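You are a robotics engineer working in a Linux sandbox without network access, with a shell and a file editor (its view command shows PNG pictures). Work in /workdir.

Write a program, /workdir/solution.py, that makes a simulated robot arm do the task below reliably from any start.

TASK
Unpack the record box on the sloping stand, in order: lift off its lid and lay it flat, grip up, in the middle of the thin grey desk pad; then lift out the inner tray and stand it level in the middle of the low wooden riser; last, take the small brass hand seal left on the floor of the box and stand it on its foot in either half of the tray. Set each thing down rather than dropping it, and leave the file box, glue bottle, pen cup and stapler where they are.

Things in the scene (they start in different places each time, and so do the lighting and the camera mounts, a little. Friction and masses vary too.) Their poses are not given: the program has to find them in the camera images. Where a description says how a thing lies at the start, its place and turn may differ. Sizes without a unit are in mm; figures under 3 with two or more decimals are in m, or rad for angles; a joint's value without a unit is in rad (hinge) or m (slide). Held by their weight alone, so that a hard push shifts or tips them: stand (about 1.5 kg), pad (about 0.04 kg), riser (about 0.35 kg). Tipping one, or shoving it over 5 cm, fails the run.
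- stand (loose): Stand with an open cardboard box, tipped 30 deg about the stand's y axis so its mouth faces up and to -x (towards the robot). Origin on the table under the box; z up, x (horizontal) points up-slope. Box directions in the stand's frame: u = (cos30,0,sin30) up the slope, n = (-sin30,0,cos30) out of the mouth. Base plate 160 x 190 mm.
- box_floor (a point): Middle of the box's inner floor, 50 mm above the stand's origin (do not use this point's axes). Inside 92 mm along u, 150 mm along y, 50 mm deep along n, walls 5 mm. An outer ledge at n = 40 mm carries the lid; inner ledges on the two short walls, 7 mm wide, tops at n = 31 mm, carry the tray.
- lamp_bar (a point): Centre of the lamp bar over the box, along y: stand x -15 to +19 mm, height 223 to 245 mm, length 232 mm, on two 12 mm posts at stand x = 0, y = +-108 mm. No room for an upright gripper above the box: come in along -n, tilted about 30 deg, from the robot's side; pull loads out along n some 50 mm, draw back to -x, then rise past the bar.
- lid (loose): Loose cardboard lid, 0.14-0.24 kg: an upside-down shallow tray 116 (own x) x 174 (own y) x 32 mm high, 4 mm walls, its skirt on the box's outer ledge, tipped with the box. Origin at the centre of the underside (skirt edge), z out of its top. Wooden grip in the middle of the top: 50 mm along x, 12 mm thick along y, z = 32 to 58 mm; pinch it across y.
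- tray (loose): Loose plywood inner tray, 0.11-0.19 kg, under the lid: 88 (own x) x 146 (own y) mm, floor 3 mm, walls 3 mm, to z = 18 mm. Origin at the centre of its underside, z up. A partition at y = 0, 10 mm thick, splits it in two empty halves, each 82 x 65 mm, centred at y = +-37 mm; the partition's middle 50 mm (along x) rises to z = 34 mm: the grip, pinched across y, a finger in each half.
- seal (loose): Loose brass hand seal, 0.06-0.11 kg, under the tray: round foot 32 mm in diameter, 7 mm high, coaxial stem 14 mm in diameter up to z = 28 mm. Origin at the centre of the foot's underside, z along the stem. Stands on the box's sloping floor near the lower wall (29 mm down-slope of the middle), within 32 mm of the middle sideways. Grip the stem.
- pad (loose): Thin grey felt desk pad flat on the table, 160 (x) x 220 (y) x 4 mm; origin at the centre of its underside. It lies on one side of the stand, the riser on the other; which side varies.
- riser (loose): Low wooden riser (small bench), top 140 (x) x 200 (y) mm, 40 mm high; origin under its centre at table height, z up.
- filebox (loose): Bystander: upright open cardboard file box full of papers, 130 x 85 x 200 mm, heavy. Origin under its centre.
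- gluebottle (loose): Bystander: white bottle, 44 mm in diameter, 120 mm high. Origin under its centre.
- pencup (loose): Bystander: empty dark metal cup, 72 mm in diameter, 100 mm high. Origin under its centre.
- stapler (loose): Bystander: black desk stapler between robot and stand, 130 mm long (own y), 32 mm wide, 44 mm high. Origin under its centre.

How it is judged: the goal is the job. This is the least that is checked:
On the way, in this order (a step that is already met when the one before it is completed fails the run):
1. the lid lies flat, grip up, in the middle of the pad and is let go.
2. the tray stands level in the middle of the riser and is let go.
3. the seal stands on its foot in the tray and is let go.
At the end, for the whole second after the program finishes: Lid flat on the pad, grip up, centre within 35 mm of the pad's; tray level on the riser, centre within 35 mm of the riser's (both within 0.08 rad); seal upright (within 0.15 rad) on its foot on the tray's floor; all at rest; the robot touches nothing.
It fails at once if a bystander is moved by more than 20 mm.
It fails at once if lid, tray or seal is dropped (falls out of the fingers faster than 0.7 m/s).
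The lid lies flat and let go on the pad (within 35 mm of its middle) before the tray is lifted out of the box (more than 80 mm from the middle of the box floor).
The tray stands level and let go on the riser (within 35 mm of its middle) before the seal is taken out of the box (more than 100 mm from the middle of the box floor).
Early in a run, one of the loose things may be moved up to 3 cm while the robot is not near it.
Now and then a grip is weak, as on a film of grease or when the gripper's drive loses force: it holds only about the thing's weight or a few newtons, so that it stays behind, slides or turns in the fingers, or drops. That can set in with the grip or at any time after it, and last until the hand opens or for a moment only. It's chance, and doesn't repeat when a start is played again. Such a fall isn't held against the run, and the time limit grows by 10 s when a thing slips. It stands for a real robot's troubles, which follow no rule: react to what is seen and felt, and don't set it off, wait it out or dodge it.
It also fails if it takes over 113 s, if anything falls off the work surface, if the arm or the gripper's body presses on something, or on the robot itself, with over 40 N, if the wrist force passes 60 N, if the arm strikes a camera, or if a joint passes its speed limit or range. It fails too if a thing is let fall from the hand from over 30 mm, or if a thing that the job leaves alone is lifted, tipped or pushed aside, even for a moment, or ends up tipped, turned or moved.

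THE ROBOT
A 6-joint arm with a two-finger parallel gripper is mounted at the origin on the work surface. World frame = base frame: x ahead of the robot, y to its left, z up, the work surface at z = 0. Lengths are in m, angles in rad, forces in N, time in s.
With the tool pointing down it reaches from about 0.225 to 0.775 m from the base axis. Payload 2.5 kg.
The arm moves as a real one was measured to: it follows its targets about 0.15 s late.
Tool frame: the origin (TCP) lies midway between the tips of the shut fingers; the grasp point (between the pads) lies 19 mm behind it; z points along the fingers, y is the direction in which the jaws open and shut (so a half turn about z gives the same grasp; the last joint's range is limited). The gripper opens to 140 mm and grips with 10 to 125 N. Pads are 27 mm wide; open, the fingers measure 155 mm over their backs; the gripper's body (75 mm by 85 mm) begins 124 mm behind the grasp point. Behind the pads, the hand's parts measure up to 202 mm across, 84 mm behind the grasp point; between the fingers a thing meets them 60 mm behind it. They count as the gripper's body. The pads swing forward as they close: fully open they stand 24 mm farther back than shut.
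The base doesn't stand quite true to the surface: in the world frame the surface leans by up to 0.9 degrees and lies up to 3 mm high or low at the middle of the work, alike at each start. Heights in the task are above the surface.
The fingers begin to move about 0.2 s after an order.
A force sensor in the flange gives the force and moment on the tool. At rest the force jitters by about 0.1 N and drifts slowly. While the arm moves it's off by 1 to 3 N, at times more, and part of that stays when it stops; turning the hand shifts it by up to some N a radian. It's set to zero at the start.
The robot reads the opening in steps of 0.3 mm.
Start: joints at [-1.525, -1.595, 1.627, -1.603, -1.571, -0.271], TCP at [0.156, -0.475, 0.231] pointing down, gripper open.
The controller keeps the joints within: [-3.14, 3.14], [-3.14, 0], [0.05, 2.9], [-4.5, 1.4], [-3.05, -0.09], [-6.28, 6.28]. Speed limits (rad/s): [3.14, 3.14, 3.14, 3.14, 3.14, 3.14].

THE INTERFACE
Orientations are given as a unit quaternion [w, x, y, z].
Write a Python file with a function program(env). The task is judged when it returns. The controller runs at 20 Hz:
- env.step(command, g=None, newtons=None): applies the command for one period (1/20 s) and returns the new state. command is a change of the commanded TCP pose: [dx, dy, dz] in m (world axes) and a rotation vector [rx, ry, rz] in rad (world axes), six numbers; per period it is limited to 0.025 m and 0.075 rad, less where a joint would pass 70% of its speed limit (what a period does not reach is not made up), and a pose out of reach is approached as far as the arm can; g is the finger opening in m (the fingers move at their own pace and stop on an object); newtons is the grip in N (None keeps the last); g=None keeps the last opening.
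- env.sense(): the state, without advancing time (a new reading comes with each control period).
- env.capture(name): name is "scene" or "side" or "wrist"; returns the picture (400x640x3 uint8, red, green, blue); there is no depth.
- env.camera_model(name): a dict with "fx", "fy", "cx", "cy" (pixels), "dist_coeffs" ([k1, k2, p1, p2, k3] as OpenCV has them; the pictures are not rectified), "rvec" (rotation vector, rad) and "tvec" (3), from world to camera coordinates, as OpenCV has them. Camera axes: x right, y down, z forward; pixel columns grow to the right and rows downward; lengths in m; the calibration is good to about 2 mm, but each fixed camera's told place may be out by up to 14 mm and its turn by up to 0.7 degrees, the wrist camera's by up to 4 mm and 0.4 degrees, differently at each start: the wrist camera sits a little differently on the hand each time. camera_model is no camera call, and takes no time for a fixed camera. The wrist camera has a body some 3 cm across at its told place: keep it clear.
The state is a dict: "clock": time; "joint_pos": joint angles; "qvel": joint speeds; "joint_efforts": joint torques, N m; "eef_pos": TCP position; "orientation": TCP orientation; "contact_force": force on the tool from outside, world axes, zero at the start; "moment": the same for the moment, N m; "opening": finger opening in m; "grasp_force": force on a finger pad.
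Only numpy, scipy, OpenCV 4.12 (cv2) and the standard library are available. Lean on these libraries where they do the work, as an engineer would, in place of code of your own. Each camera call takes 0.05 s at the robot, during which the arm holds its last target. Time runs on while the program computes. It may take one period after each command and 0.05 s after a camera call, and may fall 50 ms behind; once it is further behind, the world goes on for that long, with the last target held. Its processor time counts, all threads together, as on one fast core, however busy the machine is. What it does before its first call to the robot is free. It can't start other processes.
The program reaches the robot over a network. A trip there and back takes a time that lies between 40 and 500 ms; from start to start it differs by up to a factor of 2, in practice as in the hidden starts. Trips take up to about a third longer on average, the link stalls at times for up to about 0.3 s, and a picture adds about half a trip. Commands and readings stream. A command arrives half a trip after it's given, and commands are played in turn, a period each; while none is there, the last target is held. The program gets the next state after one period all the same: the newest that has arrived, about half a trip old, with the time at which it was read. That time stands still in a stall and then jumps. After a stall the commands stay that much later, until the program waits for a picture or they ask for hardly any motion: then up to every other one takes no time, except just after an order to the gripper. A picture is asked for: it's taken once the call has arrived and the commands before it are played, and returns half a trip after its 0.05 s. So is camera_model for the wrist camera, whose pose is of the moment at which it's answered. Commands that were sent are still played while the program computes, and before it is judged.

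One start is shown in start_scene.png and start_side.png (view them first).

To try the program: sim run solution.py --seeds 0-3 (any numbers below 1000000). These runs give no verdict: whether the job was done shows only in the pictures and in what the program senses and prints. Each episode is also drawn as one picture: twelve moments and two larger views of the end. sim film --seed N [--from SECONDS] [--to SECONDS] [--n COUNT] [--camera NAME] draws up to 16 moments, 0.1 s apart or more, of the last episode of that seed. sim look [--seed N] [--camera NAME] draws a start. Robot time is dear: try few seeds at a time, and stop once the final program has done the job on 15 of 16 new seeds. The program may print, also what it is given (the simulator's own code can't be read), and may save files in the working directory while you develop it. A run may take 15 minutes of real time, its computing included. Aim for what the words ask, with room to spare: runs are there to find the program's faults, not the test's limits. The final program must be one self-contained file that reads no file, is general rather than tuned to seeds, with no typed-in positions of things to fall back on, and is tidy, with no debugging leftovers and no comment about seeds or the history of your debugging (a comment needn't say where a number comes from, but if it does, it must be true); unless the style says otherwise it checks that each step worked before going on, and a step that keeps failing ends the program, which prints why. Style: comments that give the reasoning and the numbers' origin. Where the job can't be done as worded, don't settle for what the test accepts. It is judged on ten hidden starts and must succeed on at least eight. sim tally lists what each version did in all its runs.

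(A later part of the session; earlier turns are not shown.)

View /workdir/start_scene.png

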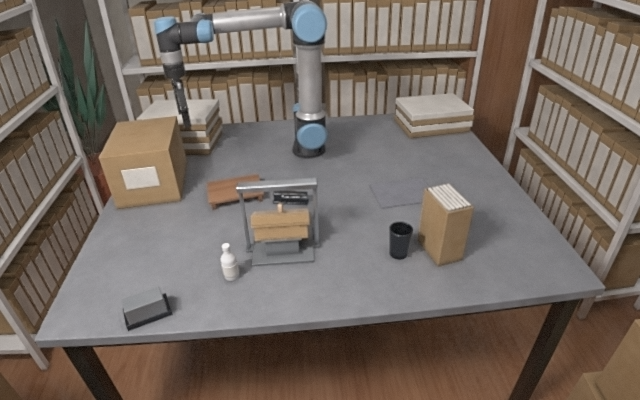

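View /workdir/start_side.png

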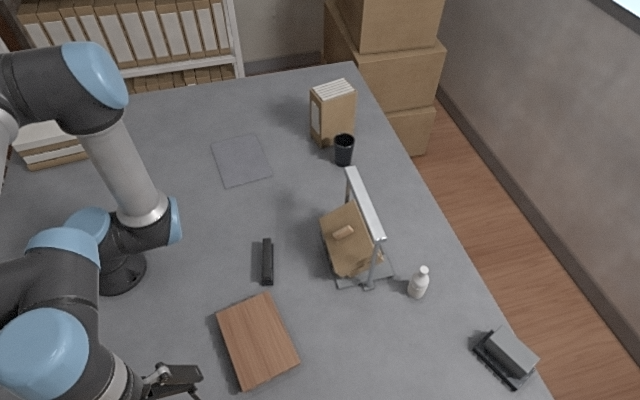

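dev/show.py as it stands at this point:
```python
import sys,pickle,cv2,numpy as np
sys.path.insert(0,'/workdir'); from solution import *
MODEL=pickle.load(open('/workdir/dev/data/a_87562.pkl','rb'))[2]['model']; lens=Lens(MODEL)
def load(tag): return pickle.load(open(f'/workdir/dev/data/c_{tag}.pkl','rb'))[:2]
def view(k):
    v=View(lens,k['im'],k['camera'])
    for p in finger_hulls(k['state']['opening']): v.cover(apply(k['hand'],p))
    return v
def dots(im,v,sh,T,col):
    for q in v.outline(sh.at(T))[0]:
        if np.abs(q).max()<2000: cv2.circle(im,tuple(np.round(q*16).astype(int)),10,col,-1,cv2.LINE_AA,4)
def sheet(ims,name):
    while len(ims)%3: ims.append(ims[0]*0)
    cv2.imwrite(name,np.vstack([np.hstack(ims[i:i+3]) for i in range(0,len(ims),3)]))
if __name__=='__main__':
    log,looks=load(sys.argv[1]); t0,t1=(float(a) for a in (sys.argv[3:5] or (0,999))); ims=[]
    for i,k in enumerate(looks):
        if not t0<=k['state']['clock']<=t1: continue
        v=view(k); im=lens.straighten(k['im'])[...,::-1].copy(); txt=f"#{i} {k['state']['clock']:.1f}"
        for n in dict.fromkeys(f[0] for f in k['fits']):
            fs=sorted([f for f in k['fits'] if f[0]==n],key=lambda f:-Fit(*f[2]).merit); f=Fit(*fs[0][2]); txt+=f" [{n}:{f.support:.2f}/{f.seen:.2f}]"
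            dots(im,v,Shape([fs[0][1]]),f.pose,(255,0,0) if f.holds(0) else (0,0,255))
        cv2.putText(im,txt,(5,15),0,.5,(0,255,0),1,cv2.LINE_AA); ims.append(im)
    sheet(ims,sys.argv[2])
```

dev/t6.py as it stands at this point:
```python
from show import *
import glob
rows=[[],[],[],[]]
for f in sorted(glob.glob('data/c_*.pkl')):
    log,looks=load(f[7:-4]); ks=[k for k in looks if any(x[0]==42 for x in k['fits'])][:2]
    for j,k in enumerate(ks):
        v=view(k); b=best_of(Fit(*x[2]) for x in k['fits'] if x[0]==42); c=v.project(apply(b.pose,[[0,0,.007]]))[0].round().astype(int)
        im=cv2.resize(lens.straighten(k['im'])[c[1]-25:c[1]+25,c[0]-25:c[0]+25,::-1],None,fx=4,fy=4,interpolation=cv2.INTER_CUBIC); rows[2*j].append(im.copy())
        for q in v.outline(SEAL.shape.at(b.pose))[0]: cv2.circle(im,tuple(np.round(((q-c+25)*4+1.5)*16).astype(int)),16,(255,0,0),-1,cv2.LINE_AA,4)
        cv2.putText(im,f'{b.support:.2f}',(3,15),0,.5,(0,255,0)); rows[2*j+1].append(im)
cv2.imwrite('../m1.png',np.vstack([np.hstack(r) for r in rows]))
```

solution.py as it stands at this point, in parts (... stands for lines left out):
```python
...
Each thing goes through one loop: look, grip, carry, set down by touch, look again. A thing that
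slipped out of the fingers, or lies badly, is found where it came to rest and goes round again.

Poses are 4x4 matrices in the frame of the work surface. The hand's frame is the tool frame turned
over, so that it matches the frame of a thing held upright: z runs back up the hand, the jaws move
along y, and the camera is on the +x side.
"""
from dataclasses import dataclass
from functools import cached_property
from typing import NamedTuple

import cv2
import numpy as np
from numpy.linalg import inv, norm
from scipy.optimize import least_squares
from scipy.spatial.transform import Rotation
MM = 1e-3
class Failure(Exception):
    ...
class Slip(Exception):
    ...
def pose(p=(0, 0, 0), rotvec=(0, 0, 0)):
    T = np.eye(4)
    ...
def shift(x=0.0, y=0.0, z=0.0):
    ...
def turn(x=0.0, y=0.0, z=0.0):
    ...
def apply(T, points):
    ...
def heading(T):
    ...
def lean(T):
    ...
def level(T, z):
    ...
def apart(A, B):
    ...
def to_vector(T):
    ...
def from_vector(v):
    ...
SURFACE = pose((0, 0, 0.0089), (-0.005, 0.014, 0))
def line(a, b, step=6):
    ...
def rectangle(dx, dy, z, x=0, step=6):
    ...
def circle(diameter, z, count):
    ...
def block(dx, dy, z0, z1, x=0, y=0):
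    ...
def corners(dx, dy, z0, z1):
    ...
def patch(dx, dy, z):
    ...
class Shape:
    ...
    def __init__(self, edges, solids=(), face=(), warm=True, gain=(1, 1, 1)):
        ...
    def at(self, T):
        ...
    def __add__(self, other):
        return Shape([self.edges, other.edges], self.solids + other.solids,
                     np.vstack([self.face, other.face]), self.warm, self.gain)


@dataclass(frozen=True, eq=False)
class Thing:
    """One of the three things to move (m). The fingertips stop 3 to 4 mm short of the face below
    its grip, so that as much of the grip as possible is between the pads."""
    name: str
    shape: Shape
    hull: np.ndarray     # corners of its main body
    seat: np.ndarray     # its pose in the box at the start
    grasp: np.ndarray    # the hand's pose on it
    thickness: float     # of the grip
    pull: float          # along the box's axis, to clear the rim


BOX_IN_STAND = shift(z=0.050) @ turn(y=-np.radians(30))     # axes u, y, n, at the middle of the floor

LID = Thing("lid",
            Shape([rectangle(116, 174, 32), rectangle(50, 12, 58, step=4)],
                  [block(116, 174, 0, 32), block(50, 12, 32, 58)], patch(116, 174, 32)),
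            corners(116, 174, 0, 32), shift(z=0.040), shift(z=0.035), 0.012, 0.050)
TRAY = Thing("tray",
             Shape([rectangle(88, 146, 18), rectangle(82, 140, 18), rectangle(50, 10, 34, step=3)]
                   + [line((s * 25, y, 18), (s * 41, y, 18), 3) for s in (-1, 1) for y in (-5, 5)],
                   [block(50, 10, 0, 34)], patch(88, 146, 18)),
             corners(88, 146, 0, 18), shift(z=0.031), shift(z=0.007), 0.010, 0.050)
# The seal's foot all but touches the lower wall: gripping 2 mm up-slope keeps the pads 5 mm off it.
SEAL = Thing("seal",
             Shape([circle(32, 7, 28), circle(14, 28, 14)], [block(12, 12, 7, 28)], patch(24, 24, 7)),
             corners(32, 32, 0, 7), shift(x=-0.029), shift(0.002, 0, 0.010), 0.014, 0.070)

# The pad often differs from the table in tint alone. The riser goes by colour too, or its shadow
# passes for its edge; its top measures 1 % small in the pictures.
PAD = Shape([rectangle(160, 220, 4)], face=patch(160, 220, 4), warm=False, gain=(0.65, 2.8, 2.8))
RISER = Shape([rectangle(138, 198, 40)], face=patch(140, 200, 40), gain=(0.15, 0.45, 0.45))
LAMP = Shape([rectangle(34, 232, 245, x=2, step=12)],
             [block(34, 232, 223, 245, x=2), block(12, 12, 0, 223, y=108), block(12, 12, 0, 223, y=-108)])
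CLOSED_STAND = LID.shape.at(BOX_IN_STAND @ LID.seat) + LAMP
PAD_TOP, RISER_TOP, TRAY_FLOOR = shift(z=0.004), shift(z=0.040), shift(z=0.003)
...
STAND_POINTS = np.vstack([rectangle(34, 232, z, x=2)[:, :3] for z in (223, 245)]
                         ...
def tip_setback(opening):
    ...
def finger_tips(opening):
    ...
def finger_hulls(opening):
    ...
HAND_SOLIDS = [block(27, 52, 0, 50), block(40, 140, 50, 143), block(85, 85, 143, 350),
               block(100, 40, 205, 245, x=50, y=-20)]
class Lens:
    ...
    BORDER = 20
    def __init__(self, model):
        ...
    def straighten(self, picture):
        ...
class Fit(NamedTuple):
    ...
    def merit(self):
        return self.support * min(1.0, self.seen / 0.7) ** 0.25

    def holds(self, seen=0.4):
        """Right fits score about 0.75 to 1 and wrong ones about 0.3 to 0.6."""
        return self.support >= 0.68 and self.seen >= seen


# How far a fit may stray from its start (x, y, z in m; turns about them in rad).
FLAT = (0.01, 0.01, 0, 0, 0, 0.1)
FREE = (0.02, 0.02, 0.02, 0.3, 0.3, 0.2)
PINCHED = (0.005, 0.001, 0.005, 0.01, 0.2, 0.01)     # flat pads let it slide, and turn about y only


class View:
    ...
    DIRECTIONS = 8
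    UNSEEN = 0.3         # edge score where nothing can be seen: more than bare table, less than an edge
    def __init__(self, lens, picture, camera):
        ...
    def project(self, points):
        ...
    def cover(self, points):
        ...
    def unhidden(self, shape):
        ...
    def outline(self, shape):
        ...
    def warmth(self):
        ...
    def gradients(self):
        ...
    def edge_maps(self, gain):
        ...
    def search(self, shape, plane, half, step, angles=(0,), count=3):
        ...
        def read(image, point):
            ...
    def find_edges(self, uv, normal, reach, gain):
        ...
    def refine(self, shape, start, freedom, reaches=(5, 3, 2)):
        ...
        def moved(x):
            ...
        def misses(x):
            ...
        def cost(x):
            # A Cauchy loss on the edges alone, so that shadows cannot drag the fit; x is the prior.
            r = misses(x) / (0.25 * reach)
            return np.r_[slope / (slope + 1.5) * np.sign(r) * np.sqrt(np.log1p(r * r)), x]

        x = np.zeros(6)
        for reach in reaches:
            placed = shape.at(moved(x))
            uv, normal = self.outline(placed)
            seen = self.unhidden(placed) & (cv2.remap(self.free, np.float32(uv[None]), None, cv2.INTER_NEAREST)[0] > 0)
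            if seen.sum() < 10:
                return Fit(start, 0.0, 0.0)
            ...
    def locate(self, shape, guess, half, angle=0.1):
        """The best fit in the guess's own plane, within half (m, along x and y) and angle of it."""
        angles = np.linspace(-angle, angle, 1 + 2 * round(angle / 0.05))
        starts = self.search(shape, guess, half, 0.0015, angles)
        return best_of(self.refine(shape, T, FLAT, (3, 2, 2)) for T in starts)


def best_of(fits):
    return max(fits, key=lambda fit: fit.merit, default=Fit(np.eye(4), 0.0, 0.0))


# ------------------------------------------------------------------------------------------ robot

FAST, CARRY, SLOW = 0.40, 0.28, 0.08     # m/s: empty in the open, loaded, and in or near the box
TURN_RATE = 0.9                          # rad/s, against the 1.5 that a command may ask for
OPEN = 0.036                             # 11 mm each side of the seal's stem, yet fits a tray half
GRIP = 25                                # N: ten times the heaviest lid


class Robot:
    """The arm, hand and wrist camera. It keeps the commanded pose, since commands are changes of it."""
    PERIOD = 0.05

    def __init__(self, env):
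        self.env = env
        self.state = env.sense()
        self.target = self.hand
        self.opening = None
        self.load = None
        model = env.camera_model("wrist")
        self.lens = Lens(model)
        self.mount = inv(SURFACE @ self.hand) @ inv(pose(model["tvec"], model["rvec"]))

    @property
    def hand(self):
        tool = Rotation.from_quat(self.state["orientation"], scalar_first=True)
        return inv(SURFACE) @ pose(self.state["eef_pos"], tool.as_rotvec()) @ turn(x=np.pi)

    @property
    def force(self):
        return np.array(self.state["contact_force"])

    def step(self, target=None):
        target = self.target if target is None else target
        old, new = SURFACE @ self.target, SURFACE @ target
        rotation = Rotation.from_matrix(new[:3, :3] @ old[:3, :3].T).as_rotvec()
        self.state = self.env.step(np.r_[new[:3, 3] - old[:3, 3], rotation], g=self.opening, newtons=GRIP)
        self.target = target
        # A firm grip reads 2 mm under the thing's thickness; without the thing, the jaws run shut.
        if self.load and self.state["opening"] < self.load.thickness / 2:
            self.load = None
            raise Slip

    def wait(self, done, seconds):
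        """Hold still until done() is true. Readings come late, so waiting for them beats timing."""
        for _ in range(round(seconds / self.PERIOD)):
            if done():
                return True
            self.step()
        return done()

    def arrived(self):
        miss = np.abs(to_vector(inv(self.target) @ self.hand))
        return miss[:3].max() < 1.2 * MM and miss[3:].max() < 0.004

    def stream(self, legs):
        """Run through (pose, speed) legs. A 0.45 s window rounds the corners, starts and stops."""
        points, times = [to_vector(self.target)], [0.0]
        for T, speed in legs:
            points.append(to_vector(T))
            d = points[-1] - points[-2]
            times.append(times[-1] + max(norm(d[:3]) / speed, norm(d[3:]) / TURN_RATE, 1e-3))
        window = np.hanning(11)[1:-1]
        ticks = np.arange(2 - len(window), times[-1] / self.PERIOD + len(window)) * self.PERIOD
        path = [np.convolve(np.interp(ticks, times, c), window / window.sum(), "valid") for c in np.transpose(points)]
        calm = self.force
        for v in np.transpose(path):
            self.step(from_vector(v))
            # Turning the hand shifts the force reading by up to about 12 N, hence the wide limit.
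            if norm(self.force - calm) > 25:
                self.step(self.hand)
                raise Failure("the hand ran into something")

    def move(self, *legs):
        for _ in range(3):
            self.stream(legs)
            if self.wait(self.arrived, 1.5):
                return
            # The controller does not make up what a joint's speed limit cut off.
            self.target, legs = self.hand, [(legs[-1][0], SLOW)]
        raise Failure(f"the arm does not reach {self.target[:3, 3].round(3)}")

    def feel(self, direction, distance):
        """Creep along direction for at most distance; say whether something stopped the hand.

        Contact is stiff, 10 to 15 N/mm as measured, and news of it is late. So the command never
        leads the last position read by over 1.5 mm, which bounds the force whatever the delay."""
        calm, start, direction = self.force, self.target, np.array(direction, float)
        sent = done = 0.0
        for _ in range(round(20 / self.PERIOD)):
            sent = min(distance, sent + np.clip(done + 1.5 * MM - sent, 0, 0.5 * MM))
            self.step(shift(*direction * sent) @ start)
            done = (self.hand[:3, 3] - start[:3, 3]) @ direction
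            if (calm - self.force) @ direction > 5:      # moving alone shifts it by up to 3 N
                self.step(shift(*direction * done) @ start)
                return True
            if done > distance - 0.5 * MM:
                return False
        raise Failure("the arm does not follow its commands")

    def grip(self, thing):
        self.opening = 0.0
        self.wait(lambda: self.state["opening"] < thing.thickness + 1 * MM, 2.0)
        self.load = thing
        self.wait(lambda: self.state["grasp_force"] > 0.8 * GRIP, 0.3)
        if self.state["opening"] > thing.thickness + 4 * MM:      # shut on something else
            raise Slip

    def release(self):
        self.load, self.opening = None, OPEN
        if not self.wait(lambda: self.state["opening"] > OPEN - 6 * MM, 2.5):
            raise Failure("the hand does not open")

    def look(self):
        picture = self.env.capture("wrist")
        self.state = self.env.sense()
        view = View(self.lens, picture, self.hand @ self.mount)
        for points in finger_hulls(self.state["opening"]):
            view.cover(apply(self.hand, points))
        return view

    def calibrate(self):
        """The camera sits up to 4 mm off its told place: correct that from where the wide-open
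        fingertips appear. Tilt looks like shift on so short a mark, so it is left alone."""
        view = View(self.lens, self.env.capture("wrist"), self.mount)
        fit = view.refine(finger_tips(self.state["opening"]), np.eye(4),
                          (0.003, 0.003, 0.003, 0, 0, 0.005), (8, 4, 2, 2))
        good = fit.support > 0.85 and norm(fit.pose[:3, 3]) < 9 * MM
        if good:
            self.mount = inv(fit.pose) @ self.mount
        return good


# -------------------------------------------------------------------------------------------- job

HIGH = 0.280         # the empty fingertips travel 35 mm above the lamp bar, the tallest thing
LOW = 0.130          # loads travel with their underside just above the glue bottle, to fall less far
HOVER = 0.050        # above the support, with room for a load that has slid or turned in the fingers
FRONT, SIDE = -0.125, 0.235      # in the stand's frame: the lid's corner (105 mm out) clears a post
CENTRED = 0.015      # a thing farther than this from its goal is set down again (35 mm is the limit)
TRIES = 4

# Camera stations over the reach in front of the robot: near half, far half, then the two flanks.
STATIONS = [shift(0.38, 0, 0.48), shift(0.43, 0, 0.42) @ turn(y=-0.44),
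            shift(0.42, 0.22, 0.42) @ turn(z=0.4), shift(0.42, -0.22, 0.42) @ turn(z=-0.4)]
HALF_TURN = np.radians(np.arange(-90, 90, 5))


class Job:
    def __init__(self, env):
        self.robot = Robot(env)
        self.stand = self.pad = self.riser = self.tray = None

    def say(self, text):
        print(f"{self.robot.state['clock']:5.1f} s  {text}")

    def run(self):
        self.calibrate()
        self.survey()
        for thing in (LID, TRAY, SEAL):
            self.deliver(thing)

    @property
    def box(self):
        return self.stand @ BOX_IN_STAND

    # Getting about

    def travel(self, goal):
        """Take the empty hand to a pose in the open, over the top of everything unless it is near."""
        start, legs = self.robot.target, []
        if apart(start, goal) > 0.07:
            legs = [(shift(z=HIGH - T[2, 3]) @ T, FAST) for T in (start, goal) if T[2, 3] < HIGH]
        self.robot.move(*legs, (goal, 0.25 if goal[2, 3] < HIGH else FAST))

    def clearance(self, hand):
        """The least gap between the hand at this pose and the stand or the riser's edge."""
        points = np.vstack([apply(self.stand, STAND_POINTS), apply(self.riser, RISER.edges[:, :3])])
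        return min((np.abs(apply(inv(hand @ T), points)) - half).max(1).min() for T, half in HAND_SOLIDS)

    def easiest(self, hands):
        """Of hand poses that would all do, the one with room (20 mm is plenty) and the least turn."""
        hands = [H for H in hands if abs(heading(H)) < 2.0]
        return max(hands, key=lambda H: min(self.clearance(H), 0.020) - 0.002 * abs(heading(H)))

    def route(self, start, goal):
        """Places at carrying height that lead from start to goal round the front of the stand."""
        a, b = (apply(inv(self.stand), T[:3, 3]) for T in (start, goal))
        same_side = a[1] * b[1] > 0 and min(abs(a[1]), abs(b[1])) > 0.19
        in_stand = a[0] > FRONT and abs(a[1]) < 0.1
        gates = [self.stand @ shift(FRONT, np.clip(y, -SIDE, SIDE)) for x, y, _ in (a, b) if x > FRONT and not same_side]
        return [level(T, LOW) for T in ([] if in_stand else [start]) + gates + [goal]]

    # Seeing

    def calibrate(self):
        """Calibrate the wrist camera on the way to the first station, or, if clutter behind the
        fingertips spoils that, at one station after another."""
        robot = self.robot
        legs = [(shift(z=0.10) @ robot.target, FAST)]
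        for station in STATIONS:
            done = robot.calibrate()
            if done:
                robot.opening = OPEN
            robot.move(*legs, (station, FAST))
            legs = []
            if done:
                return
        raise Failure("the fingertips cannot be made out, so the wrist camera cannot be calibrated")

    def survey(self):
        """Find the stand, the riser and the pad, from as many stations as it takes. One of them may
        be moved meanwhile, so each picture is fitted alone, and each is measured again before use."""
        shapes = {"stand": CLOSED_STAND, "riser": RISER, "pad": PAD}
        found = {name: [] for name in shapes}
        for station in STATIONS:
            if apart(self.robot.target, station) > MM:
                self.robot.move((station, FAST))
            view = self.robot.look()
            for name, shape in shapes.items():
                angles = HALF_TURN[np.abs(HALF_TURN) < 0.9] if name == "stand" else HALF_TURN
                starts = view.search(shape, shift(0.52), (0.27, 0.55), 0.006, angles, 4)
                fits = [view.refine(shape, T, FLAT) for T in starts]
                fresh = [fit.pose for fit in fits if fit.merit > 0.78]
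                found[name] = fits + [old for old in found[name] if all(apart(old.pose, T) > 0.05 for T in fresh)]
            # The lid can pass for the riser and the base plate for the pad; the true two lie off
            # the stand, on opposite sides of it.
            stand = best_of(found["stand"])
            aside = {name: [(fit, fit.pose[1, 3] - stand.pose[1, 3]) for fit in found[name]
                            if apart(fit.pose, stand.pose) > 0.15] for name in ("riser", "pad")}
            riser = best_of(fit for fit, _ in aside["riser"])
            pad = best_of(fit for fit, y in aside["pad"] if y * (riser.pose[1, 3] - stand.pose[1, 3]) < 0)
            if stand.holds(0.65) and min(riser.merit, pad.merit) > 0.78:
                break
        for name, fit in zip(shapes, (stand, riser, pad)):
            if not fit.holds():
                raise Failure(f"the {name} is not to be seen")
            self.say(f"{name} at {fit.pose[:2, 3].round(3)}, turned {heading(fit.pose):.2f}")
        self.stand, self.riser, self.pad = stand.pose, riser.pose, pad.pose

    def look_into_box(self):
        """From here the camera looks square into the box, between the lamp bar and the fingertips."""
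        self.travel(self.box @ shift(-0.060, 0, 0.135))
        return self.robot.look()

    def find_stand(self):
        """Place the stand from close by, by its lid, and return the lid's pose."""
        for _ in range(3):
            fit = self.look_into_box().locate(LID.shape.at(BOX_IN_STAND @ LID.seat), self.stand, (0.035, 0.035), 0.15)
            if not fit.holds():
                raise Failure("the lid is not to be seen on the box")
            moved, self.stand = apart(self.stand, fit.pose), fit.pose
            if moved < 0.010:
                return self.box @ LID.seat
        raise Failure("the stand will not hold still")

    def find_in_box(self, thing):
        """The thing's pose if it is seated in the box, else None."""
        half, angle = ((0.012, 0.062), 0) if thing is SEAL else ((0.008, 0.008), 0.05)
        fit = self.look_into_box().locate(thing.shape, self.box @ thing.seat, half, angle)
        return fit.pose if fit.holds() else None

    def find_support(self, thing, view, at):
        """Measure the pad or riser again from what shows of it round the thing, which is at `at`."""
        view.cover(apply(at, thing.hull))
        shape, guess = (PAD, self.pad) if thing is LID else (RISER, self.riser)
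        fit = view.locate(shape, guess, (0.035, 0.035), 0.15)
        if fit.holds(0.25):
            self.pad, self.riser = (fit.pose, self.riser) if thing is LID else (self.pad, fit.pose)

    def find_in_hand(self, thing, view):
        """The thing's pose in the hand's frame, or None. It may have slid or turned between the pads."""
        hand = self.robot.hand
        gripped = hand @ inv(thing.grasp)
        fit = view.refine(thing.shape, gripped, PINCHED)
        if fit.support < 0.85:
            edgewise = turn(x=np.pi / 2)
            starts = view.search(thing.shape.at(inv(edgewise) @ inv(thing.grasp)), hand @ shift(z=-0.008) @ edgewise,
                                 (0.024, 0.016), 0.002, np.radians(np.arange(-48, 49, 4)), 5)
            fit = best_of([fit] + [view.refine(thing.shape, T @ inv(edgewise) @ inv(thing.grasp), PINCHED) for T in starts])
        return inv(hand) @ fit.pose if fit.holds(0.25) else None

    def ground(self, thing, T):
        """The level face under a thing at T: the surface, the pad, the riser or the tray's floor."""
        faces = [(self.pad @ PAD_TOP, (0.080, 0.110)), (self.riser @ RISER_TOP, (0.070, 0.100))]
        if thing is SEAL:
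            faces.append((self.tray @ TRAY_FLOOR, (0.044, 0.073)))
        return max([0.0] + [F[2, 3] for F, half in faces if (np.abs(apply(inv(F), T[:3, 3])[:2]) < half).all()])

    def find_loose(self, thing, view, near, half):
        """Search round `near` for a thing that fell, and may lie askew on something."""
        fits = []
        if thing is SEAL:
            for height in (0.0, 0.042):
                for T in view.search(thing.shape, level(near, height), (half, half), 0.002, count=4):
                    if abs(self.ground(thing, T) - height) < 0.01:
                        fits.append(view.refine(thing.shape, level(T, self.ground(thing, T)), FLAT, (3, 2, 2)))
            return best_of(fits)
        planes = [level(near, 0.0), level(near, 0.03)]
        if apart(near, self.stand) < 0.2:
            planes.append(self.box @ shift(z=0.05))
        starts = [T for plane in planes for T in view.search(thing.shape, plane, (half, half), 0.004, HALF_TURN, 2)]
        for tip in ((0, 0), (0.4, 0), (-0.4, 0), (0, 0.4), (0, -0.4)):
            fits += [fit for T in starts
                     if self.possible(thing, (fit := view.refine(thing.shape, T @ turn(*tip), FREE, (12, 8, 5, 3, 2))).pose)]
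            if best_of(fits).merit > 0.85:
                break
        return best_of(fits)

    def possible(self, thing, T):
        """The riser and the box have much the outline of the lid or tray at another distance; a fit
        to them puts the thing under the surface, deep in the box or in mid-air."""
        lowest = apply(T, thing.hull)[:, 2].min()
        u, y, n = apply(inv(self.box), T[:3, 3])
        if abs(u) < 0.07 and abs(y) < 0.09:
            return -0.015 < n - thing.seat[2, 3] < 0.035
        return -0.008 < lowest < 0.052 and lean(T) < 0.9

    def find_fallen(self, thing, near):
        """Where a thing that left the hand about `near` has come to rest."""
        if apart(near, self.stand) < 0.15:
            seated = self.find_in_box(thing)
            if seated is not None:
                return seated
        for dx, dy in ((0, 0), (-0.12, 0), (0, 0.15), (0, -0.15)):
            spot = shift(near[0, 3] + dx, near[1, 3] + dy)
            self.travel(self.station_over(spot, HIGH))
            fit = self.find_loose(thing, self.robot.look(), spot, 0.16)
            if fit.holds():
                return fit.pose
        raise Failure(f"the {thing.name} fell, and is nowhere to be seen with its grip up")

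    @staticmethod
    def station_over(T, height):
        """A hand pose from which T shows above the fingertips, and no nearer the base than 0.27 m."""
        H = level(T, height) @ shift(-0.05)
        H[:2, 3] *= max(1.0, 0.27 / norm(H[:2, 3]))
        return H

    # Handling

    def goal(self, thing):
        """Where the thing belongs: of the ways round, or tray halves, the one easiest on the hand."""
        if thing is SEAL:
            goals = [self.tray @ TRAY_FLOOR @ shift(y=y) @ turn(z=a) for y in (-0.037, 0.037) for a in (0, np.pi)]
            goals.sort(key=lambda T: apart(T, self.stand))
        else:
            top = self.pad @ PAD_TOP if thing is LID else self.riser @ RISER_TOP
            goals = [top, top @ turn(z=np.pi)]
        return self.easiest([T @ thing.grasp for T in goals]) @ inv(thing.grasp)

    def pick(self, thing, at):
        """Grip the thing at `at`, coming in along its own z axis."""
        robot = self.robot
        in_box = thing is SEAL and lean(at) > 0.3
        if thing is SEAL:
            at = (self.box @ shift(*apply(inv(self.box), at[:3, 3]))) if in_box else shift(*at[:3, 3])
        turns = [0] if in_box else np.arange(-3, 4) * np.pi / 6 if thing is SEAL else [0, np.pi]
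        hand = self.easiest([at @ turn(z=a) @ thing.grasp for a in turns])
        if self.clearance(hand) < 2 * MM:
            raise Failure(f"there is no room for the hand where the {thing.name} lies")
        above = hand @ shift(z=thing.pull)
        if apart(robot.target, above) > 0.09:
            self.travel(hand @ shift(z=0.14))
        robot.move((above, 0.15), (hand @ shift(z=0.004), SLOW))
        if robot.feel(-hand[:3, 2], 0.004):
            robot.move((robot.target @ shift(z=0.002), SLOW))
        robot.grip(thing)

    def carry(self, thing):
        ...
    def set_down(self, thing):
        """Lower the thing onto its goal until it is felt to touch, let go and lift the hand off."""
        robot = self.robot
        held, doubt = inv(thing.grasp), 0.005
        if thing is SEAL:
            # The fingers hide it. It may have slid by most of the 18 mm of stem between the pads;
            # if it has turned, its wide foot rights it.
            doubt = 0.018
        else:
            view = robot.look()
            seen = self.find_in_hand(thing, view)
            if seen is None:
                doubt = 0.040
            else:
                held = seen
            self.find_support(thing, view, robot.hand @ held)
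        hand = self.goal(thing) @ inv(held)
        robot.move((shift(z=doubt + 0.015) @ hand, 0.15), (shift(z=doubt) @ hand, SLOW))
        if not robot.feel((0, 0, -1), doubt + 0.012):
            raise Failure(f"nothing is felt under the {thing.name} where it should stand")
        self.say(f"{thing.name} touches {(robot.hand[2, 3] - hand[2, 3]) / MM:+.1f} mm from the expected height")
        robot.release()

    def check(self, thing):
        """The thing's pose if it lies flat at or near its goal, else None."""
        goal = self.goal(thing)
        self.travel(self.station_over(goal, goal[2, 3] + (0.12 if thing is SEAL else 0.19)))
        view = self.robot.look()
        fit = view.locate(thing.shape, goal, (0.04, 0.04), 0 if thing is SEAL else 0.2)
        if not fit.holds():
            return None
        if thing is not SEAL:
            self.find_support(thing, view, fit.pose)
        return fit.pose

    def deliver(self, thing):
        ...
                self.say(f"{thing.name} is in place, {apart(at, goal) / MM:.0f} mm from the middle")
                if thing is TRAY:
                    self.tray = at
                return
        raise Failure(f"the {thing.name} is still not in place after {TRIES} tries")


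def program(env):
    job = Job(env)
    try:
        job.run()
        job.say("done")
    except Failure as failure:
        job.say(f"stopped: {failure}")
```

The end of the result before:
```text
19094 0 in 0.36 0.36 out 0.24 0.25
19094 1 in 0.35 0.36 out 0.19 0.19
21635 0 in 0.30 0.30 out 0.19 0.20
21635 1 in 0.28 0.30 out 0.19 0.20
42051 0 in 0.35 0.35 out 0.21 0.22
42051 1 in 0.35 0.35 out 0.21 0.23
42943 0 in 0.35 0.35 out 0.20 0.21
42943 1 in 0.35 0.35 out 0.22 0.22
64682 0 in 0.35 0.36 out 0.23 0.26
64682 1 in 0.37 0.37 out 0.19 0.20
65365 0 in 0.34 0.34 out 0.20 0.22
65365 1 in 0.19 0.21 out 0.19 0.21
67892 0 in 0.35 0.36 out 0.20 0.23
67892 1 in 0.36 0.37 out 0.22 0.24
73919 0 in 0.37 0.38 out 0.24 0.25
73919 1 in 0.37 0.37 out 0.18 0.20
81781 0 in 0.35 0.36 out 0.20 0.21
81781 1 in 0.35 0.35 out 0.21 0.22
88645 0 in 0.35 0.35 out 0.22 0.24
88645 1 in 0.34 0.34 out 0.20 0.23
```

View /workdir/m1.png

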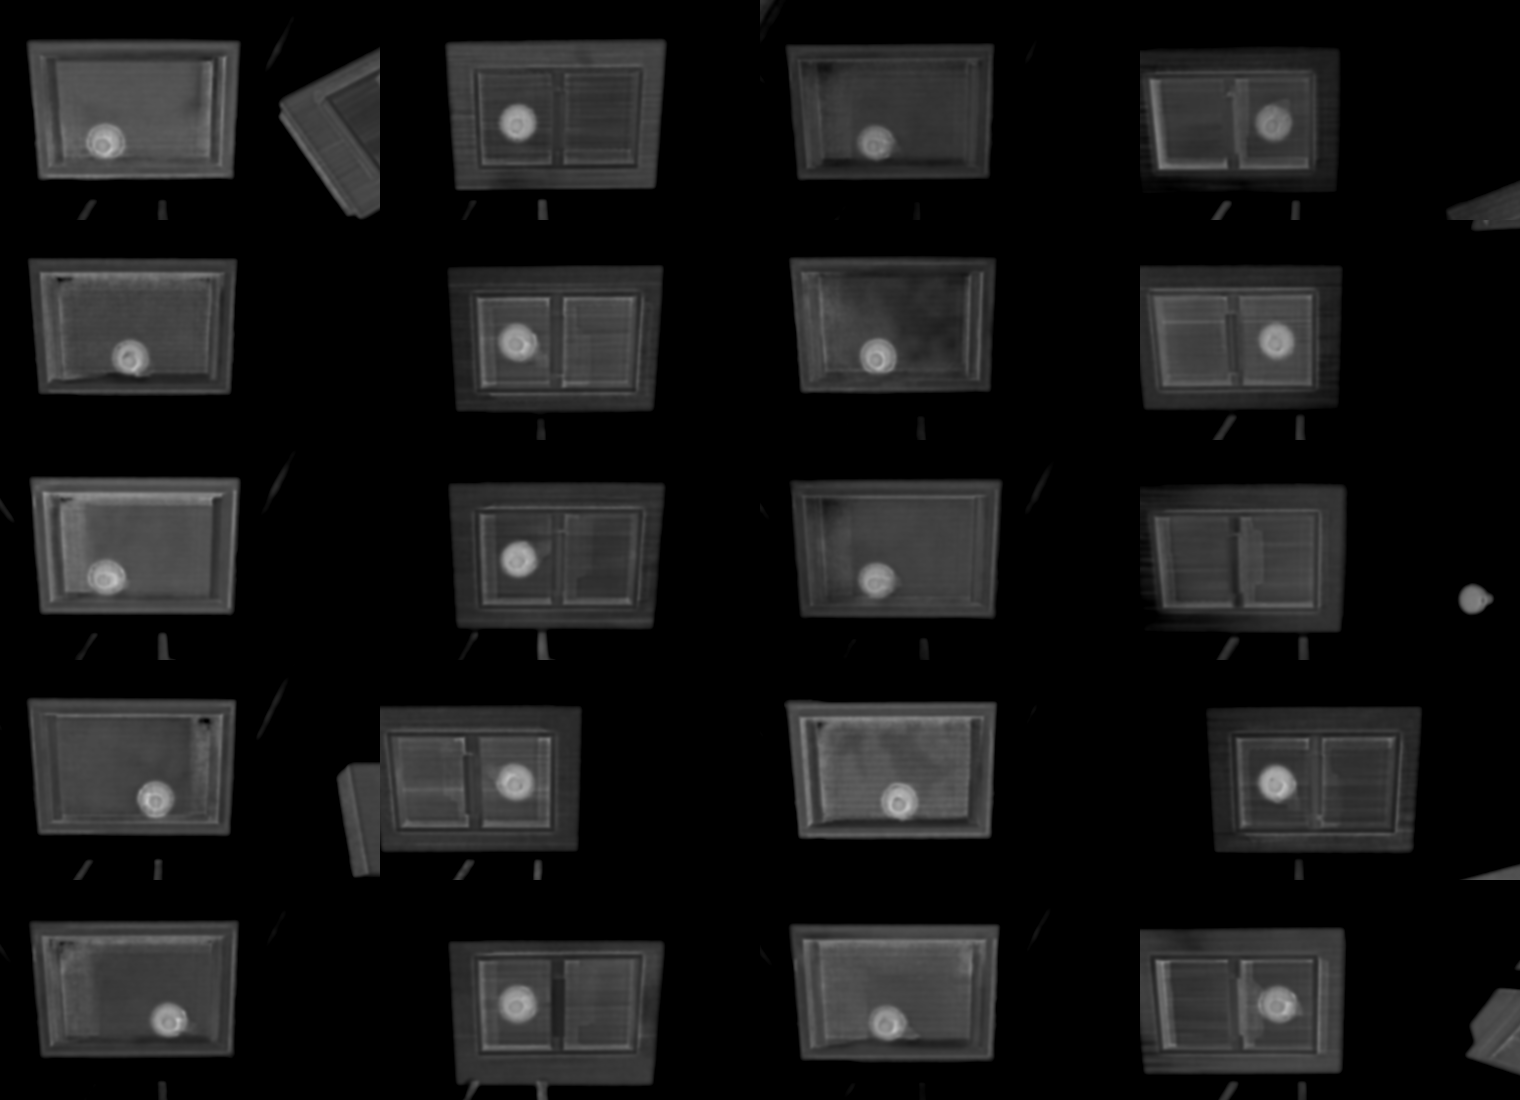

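```bash
cd /workdir; python3 - <<'E'
s=open('solution.py').read()
def rep(a,b):
    global s
    assert s.count(a)==1,(s.count(a),a); s=s.replace(a,b)
def between(a,b,new):
    global s
    i=s.index(a); j=s.index(b,i); s=s[:i]+new+s[j:]
rep("from dataclasses import dataclass","from dataclasses import dataclass")
between("# The seal's foot all but","# The pad often",'''# The seal's rims are chamfered, and show about 1 mm small. Its foot all but touches the box's
# lower wall: gripping 2 mm up-slope keeps the pads 5 mm off that.
SEAL = Thing("seal",
             Shape([circle(31, 7, 28), circle(12.8, 28, 14)], [block(11, 11, 7, 28)], patch(24, 24, 7),
                   gain=(1, 1.5, 1.5)),
             corners(32, 32, 0, 7), shift(x=-0.029), shift(0.002, 0, 0.010), 0.014, 0.070)
SEAL_PARTS = [np.vstack([circle(d, z, 24)[:, :3] for z in ends]) for d, ends in ((32, (0, 7)), (14, (7, 28)))]
# Toppled, it rests on the upper rims of foot and stem, the stem pointing atan(9/21) downward.
TOPPLED = shift(z=0.0175) @ turn(y=np.pi / 2 + np.arctan(9 / 21))

''')
rep('''        return best_of(self.refine(shape, T, FLAT, (3, 2, 2)) for T in starts)
''','''        return best_of(self.refine(shape, T, FLAT, (3, 2, 2)) for T in starts)

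    def on_plane(self, uv, plane):
        """The point of the plane that shows at a pixel, in the plane's own frame."""
        x, y, w = np.linalg.solve((self.P @ plane)[:, [0, 1, 3]], np.append(uv, 1))
        return np.array([x / w, y / w, 0])

    def brass_patches(self):
        """Masks of the seal-sized patches that are yellower than their surroundings. By this
        measure brass gave 0.28 to 0.38, and cardboard and wood 0.18 to 0.26, in light or shadow."""
        L, a, b = cv2.split(cv2.GaussianBlur(self.lab, (0, 0), 1.2))
        yellow = (b - 0.6 * a) / (L + 16) * self.free
        around = cv2.morphologyEx(cv2.blur(yellow, (5, 5)), cv2.MORPH_OPEN, np.ones((45, 45)))
        peak = cv2.dilate(cv2.blur(yellow, (7, 7)), np.ones((15, 15)))
        mask = (yellow > (peak + around) / 2) & (peak > 0.26) & (peak - around > 0.07)
        outlines = cv2.findContours(np.uint8(mask), cv2.RETR_EXTERNAL, cv2.CHAIN_APPROX_SIMPLE)[0]
        return [cv2.drawContours(np.zeros_like(self.free), [c], 0, 1, -1)
                for c in outlines if 120 < cv2.contourArea(c) < 1600]

    def match_seal(self, mask, plane, rest):
        """Slide the seal, resting on the plane as given, under the mask. The fit's support is the
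        overlap of the two silhouettes over their union."""
        def silhouette(place):
            image = np.zeros_like(mask)
            for part in SEAL_PARTS:
                uv = self.project(apply(plane @ shift(*place) @ rest, part))
                cv2.fillConvexPoly(image, cv2.convexHull(np.int32(uv * 16)), 1, shift=4)
            return image

        place = aim = self.on_plane(centroid(mask), plane)
        place = place + aim - self.on_plane(centroid(silhouette(place)), plane)
        image = silhouette(place)
        overlap = cv2.countNonZero(image & mask) / cv2.countNonZero(image | mask)
        return Fit(plane @ shift(*place) @ rest, overlap, 1.0)


def centroid(mask):
    m = cv2.moments(mask, True)
    return np.array([m["m10"], m["m01"]]) / max(m["m00"], 1)
''')
# robot
rep('''        if self.load and self.state["opening"] < self.load.thickness / 2:
            self.load = None
            raise Slip''','''        if self.gripped and self.state["opening"] < self.gripped / 2:
            self.gripped = None
            raise Slip''')
rep("        self.load = None\n        model","        self.gripped = None      # thickness of what is in the fingers\n        model")
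between("    def grip(self, thing):","    def look(self):",'''    def grip(self, thickness):
        self.opening = 0.0
        if not self.wait(lambda: self.state["opening"] < thickness + 2 * MM, 2.0):
            raise Slip      # shut on something else
        self.gripped = thickness
        self.wait(lambda: self.state["grasp_force"] > 0.8 * GRIP, 0.3)

    def release(self, opening=OPEN):
        self.gripped, self.opening = None, opening
        if not self.wait(lambda: self.state["opening"] > opening - 3 * MM, 2.5):
            raise Failure("the hand does not open")

''')
between("    def clearance(self, hand):","    def easiest",'''    def clearance(self, hand):
        """The least gap from the stand and the riser's edge, as the hand comes in along its axis."""
        points = np.vstack([apply(self.stand, STAND_POINTS), apply(self.riser, RISER.edges[:, :3])])
        return min((np.abs(apply(inv(hand @ shift(z=back) @ T), points)) - half).max(1).min()
                   for T, half in HAND_SOLIDS for back in (0, 0.04, 0.08, 0.12))

''')
between("    def ground(self, thing, T):","    def possible",'''    def find_seal(self, view):
        """The seal, upright or toppled, on whichever face shows behind it."""
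        faces = [(self.box, (0.046, 0.075)), (self.tray @ TRAY_FLOOR, (0.044, 0.073)),
                 (self.riser @ RISER_TOP, (0.070, 0.100)), (self.pad @ PAD_TOP, (0.080, 0.110)),
                 (np.eye(4), (np.inf, np.inf))]
        fits = []
        for mask in view.brass_patches():
            plane = next(F for F, half in faces if (np.abs(view.on_plane(centroid(mask), F)[:2]) < half).all())
            upright = view.match_seal(mask, plane, np.eye(4))
            toppled = best_of(view.match_seal(mask, plane, turn(z=a) @ TOPPLED) for a in np.radians(range(-175, 180, 10)))
            # With 36 poses to choose from, toppled has to win by a margin.
            fits.append(toppled if toppled.support > upright.support + 0.03 else upright)
        return best_of(fits)

    def find_askew(self, thing, view, near):
        """The lid or tray anywhere round `near`: flat, or leaning on something or on the box."""
        planes = [level(near, 0.0), level(near, 0.03)]
        if apart(near, self.stand) < 0.2:
            planes.append(self.box @ shift(z=0.05))
        starts = [T for plane in planes for T in view.search(thing.shape, plane, (0.16, 0.16), 0.004, HALF_TURN, 2)]
        fits = []
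        for tip in ((0, 0), (0.4, 0), (-0.4, 0), (0, 0.4), (0, -0.4)):
            tries = [view.refine(thing.shape, T @ turn(*tip), FREE, (12, 8, 5, 3, 2)) for T in starts]
            fits += [fit for fit in tries if self.possible(thing, fit.pose)]
            if best_of(fits).merit > 0.85:
                break
        return best_of(fits)

''')
between("    def find_fallen","    @staticmethod",'''    def find_fallen(self, thing, near):
        """Where a thing that left the hand about `near` has come to rest."""
        def find(view, spot):
            return self.find_seal(view) if thing is SEAL else self.find_askew(thing, view, spot)

        def look_down(spot):
            self.travel(self.station_over(shift(*spot[:3, 3]), HIGH))
            return find(self.robot.look(), spot)

        if apart(near, self.stand) < 0.15:
            view = self.look_into_box()
            fit = find(view, near) if thing is SEAL else self.find_seated(thing, view)
            if not fit.holds():
                fit = find(view, near)
            if fit.holds() and apart(fit.pose, self.stand) < 0.08:
                return fit.pose
        for dx, dy in ((0, 0), (-0.12, 0), (0, 0.15), (0, -0.15)):
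            spot = shift(near[0, 3] + dx, near[1, 3] + dy)
            fit = look_down(spot)
            if fit.holds() and apart(fit.pose, spot) > 0.04:      # seen at a slant: look from above
                fit = look_down(fit.pose)
            if fit.holds():
                return fit.pose
        raise Failure(f"the {thing.name} fell, and is nowhere to be seen in a pose that can be gripped")

''')
between("    def find_in_box","    def find_support",'''    def find_seated(self, thing, view):
        """The thing in its seat in the box; the seal may stand anywhere along the lower wall."""
        half, angle = ((0.012, 0.062), 0) if thing is SEAL else ((0.008, 0.008), 0.05)
        return view.locate(thing.shape, self.box @ thing.seat, half, angle)

''')
rep('''    def find_stand(self):
        """Place the stand from close by, by its lid, and return the lid's pose."""
''','''    def find_stand(self):
        """Place the stand from close by, by its lid, and return the lid's pose."""
''')
between("    def pick(self, thing, at):","    def carry",'''    def close_in(self, hand, thickness, doubt):
        """Come in along the hand's axis, feeling the way for the last `doubt`, and grip."""
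        robot, above = self.robot, hand @ shift(z=0.06)
        if self.clearance(hand) < 2 * MM:
            raise Failure("there is no room for the hand where the thing lies")
        if apart(robot.target, above) > 0.09 or norm(to_vector(inv(robot.target) @ hand)[3:]) > 0.3:
            self.travel(hand @ shift(z=0.12))
        robot.move((above, 0.15), (hand @ shift(z=doubt), SLOW))
        if robot.feel(-hand[:3, 2], doubt):
            robot.move((robot.target @ shift(z=0.002), SLOW))
        robot.grip(thickness)

    def pick(self, thing, at, doubt):
        if thing is not SEAL:
            turns = [0, np.pi]
        else:      # round, but in the box the jaws have to move along the lower wall
            turns = [0] if lean(at) > 0.3 else np.radians(range(-90, 91, 30))
        self.close_in(self.easiest([at @ turn(z=a) @ thing.grasp for a in turns]), thing.thickness, doubt)

''')
between("    def check(self, thing):","def program",'''    def stand_up(self, at):
        """Put a toppled seal into the tray. Its stem points 113 deg from the vertical, more than the
        hand can turn so near the table. But its weight lies low (8.6 mm up, over a 16 mm radius), so
        it settles on its foot from anything under 62 deg: pinch the foot's rim with the hand
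        leaning 25 deg over the stem, and set it down with the hand leaning 45 deg the other way."""
        robot, foot = self.robot, at @ shift(z=0.0035)
        if abs(lean(at) - lean(TOPPLED)) > 0.05 or apart(at, self.stand) < 0.08:
            raise Failure("the seal lies toppled in the box, where the hand cannot turn it")
        # The offset keeps the pads' corners 2 mm or more off the ground at both leans.
        hands = [level(foot, foot[2, 3]) @ turn(y=np.radians(a)) @ shift(0.004, 0, -0.0055) for a in (25, 15)]
        hand = max(hands, key=lambda H: min(self.clearance(H), 0.010))
        robot.opening = 0.050
        self.travel(level(hand, HIGH))      # the turn about the vertical may be large: make it upright
        self.close_in(hand, 0.032, 0.006)
        final = self.goal(SEAL) @ turn(y=-np.pi / 4)
        rim = apply(final @ inv(hand) @ at, SEAL_PARTS[0])
        final[:3, 3] += final[:3, 3] - (*rim[:, :2].mean(0), rim[:, 2].min())
        final = self.goal(SEAL) @ shift(0.006) @ inv(self.goal(SEAL)) @ final
        robot.move((hand @ shift(z=0.12), 0.15), (level(hand, HIGH), CARRY), (level(final, HIGH), CARRY),
                   (shift(z=0.05) @ final, CARRY), (shift(z=0.010) @ final, SLOW))
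        self.touch_down(SEAL, 0.010)
        robot.release(0.042)

    def check(self, thing):
        """Look for the thing at and round its goal, and measure its support once more."""
        goal = self.goal(thing)
        self.travel(self.station_over(goal, goal[2, 3] + (0.12 if thing is SEAL else 0.19)))
        view = self.robot.look()
        if thing is SEAL:
            return self.find_seal(view)
        fit = view.locate(thing.shape, goal, (0.04, 0.04), 0.2)
        if fit.holds():
            self.find_support(thing, view, fit.pose)
        return fit

    def deliver(self, thing):
        robot = self.robot
        fit = self.find_stand() if thing is LID else self.find_seated(thing, self.look_into_box())
        at, doubt = fit.pose if fit.holds() else self.find_fallen(thing, self.box), 0.004
        for _ in range(TRIES):
            try:
                if thing is SEAL and lean(at) > 1.0:
                    self.stand_up(at)
                else:
                    self.pick(thing, at, doubt)
                    self.carry(thing)
                    self.set_down(thing)
                near = robot.hand
            except Slip:
                near = robot.hand
                self.say(f"the {thing.name} slipped out of the fingers")
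                robot.release()
            robot.stream([(robot.target @ shift(z=0.06), 0.15)])
            robot.opening = OPEN
            fit = self.check(thing) if apart(near, self.goal(thing)) < 0.05 else NOTHING
            goal = self.goal(thing)
            at = fit.pose if fit.holds() and apart(fit.pose, goal) < 0.06 else self.find_fallen(thing, near)
            if apart(at, goal) < CENTRED and lean(at) < 0.05 and abs(at[2, 3] - goal[2, 3]) < 0.005:
                self.say(f"{thing.name} is in place, {apart(at, goal) / MM:.0f} mm from the middle")
                if thing is TRAY:
                    self.tray = at
                return
            self.say(f"{thing.name} lies at {at[:3, 3].round(3)}, leaning {lean(at):.2f}")
            doubt = 0.008      # its height is less sure than in its seat
        raise Failure(f"the {thing.name} is still not in place after {TRIES} tries")


''')
rep('''        if not robot.feel((0, 0, -1), doubt + 0.012):
            raise Failure(f"nothing is felt under the {thing.name} where it should stand")
        self.say(f"{thing.name} touches {(robot.hand[2, 3] - hand[2, 3]) / MM:+.1f} mm from the expected height")
        robot.release()
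''','''        self.touch_down(thing, doubt)
        robot.release()

    def touch_down(self, thing, gap):
        """Feel down for a support that is expected `gap` below the thing."""
        expected = self.robot.target[2, 3] - gap
        if not self.robot.feel((0, 0, -1), gap + 0.012):
            raise Failure(f"nothing is felt under the {thing.name} where it should stand")
        self.say(f"{thing.name} touches {(self.robot.hand[2, 3] - expected) / MM:+.1f} mm from the expected height")
''')
rep('''"""Place the stand from close by, by its lid, and return the lid's pose."""''','''"""Place the stand from close by, by its lid, and return the lid's fit."""''')
rep("                return self.box @ LID.seat\n","                return fit._replace(pose=self.box @ LID.seat)\n")
rep("default=Fit(np.eye(4), 0.0, 0.0))","default=NOTHING)")
rep("                return Fit(start, 0.0, 0.0)","                return NOTHING")
rep("# How far a fit may stray","NOTHING = Fit(np.eye(4), 0.0, 0.0)\n\n# How far a fit may stray")
open('solution.py','w').write(s)
E
cat > dev/t8.py <<'E'
from show import *
import glob,time
j=Job.__new__(Job)
for f in sorted(glob.glob('data/c_*.pkl')):
    if '65365' in f: continue
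    log,looks=load(f[7:-4]); j.stand,j.pad,j.riser,j.tray=looks[-1]['world']
    for i,k in enumerate(looks):
        if not any(x[0]==42 for x in k['fits']): continue
        v=view(k); b=best_of(Fit(*x[2]) for x in k['fits'] if x[0]==42); e=v.refine(SEAL.shape,b.pose,FLAT,(3,2,2))
        t=time.process_time(); s=j.find_seal(v); t=time.process_time()-t; ms=v.brass_patches()
        pl=s.pose if lean(s.pose)<1 else np.eye(4)
        al=[(round(v.match_seal(m,pl,np.eye(4)).support,2),round(max(v.match_seal(m,pl,turn(z=a)@TOPPLED).support for a in np.radians(range(0,360,10))),2)) for m in ms]
        print(f[7:-4],i,f'edge {e.support:.2f} blob {s.support:.2f} d={apart(s.pose,e.pose)*1000:.1f} lean {lean(s.pose):.2f} head {heading(s.pose):.2f}',s.pose[:3,3].round(3),al,round(t,2))
E
cd dev; python3 t8.py
```

```text
19094 9 edge 1.00 blob 0.86 d=0.6 lean 0.52 head -0.51 [0.632 0.009 0.035] [(0.2, 0.25), (0.86, 0.81), (0.27, 0.32), (0.16, 0.18)] 0.28
19094 10 edge 1.00 blob 0.94 d=0.6 lean 0.00 head -0.02 [ 0.515 -0.231  0.043] [(0.94, 0.75), (0.42, 0.45), (0.51, 0.54)] 0.12
21635 12 edge 0.93 blob 0.94 d=0.5 lean 0.52 head 0.57 [0.456 0.118 0.035] [(0.94, 0.78)] 0.05
21635 13 edge 0.90 blob 0.95 d=1.1 lean 0.00 head 0.17 [0.528 0.377 0.043] [(0.95, 0.76), (0.17, 0.21)] 0.09
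42051 11 edge 0.95 blob 0.93 d=0.6 lean 0.52 head -0.01 [ 0.596 -0.044  0.037] [(0.93, 0.78), (0.24, 0.27), (0.22, 0.26), (0.21, 0.28)] 0.16
42051 12 edge 1.00 blob 0.94 d=1.1 lean 0.00 head -0.09 [ 0.339 -0.231  0.043] [(0.94, 0.77)] 0.05
42943 10 edge 1.00 blob 0.90 d=0.2 lean 0.52 head -0.12 [ 0.674 -0.006  0.037] [(0.9, 0.81)] 0.05
42943 11 edge 0.93 blob 0.91 d=0.7 lean 0.00 head -0.16 [0.57  0.247 0.043] [(0.91, 0.74)] 0.06
42943 12 edge 0.93 blob 0.89 d=1.1 lean 0.00 head -0.16 [0.571 0.247 0.043] [(0.89, 0.73)] 0.06
64682 8 edge 1.00 blob 0.88 d=0.9 lean 0.52 head -0.25 [0.462 0.168 0.036] [(0.88, 0.8), (0.22, 0.26), (0.16, 0.18)] 0.14
64682 9 edge 0.98 blob 0.92 d=0.9 lean 0.00 head -0.19 [ 0.555 -0.331  0.043] [(0.55, 0.66), (0.17, 0.25), (0.57, 0.63), (0.92, 0.74)] 0.16
67892 8 edge 0.90 blob 0.89 d=0.6 lean 0.52 head 0.02 [ 0.518 -0.032  0.036] [(0.89, 0.81), (0.23, 0.26), (0.38, 0.45)] 0.13
67892 9 edge 0.88 blob 0.94 d=0.9 lean 0.00 head -0.10 [0.377 0.321 0.043] [(0.94, 0.77)] 0.05
73919 8 edge 1.00 blob 0.90 d=0.2 lean 0.52 head -0.14 [0.556 0.125 0.035] [(0.9, 0.79), (0.58, 0.65)] 0.09
73919 9 edge 0.86 blob 0.92 d=0.9 lean 0.00 head -0.19 [ 0.49  -0.401  0.043] [(0.92, 0.76)] 0.1
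81781 8 edge 0.95 blob 0.93 d=0.9 lean 0.52 head 0.08 [0.458 0.027 0.037] [(0.93, 0.76), (0.25, 0.29), (0.29, 0.34)] 0.13
81781 9 edge 1.00 blob 0.95 d=0.6 lean 0.00 head 0.05 [ 0.505 -0.366  0.043] [(0.95, 0.77)] 0.05
88645 9 edge 1.00 blob 0.93 d=0.5 lean 0.52 head -0.22 [0.624 0.077 0.035] [(0.33, 0.38), (0.93, 0.78), (0.32, 0.35)] 0.13
88645 10 edge 0.93 blob 0.89 d=0.7 lean 0.00 head 0.09 [0.627 0.343 0.043] [(0.89, 0.78), (0.19, 0.21), (0.22, 0.27)] 0.16
drop1 11 edge 1.00 blob 0.94 d=0.2 lean 0.52 head -0.20 [ 0.602 -0.051  0.035] [(0.94, 0.8)] 0.05
drop1 12 edge 0.57 blob 0.83 d=253.0 lean 0.00 head -0.00 [0.514 0.125 0.   ] [(0.83, 0.82)] 0.05
drop1 13 edge 0.43 blob 0.78 d=311.1 lean 0.00 head -0.00 [0.515 0.125 0.   ] [(0.78, 0.79)] 0.05
drop1 14 edge 0.60 blob 0.80 d=328.9 lean 0.00 head -0.00 [0.518 0.123 0.   ] [(0.8, 0.81)] 0.05
drop1 15 edge 0.62 blob 0.82 d=248.2 lean 0.00 head -0.00 [0.513 0.125 0.   ] [(0.82, 0.81)] 0.05
drop1 16 edge 0.48 blob 0.53 d=0.7 lean 0.00 head -0.00 [0.517 0.128 0.   ] [(0.53, 0.55)] 0.05
```

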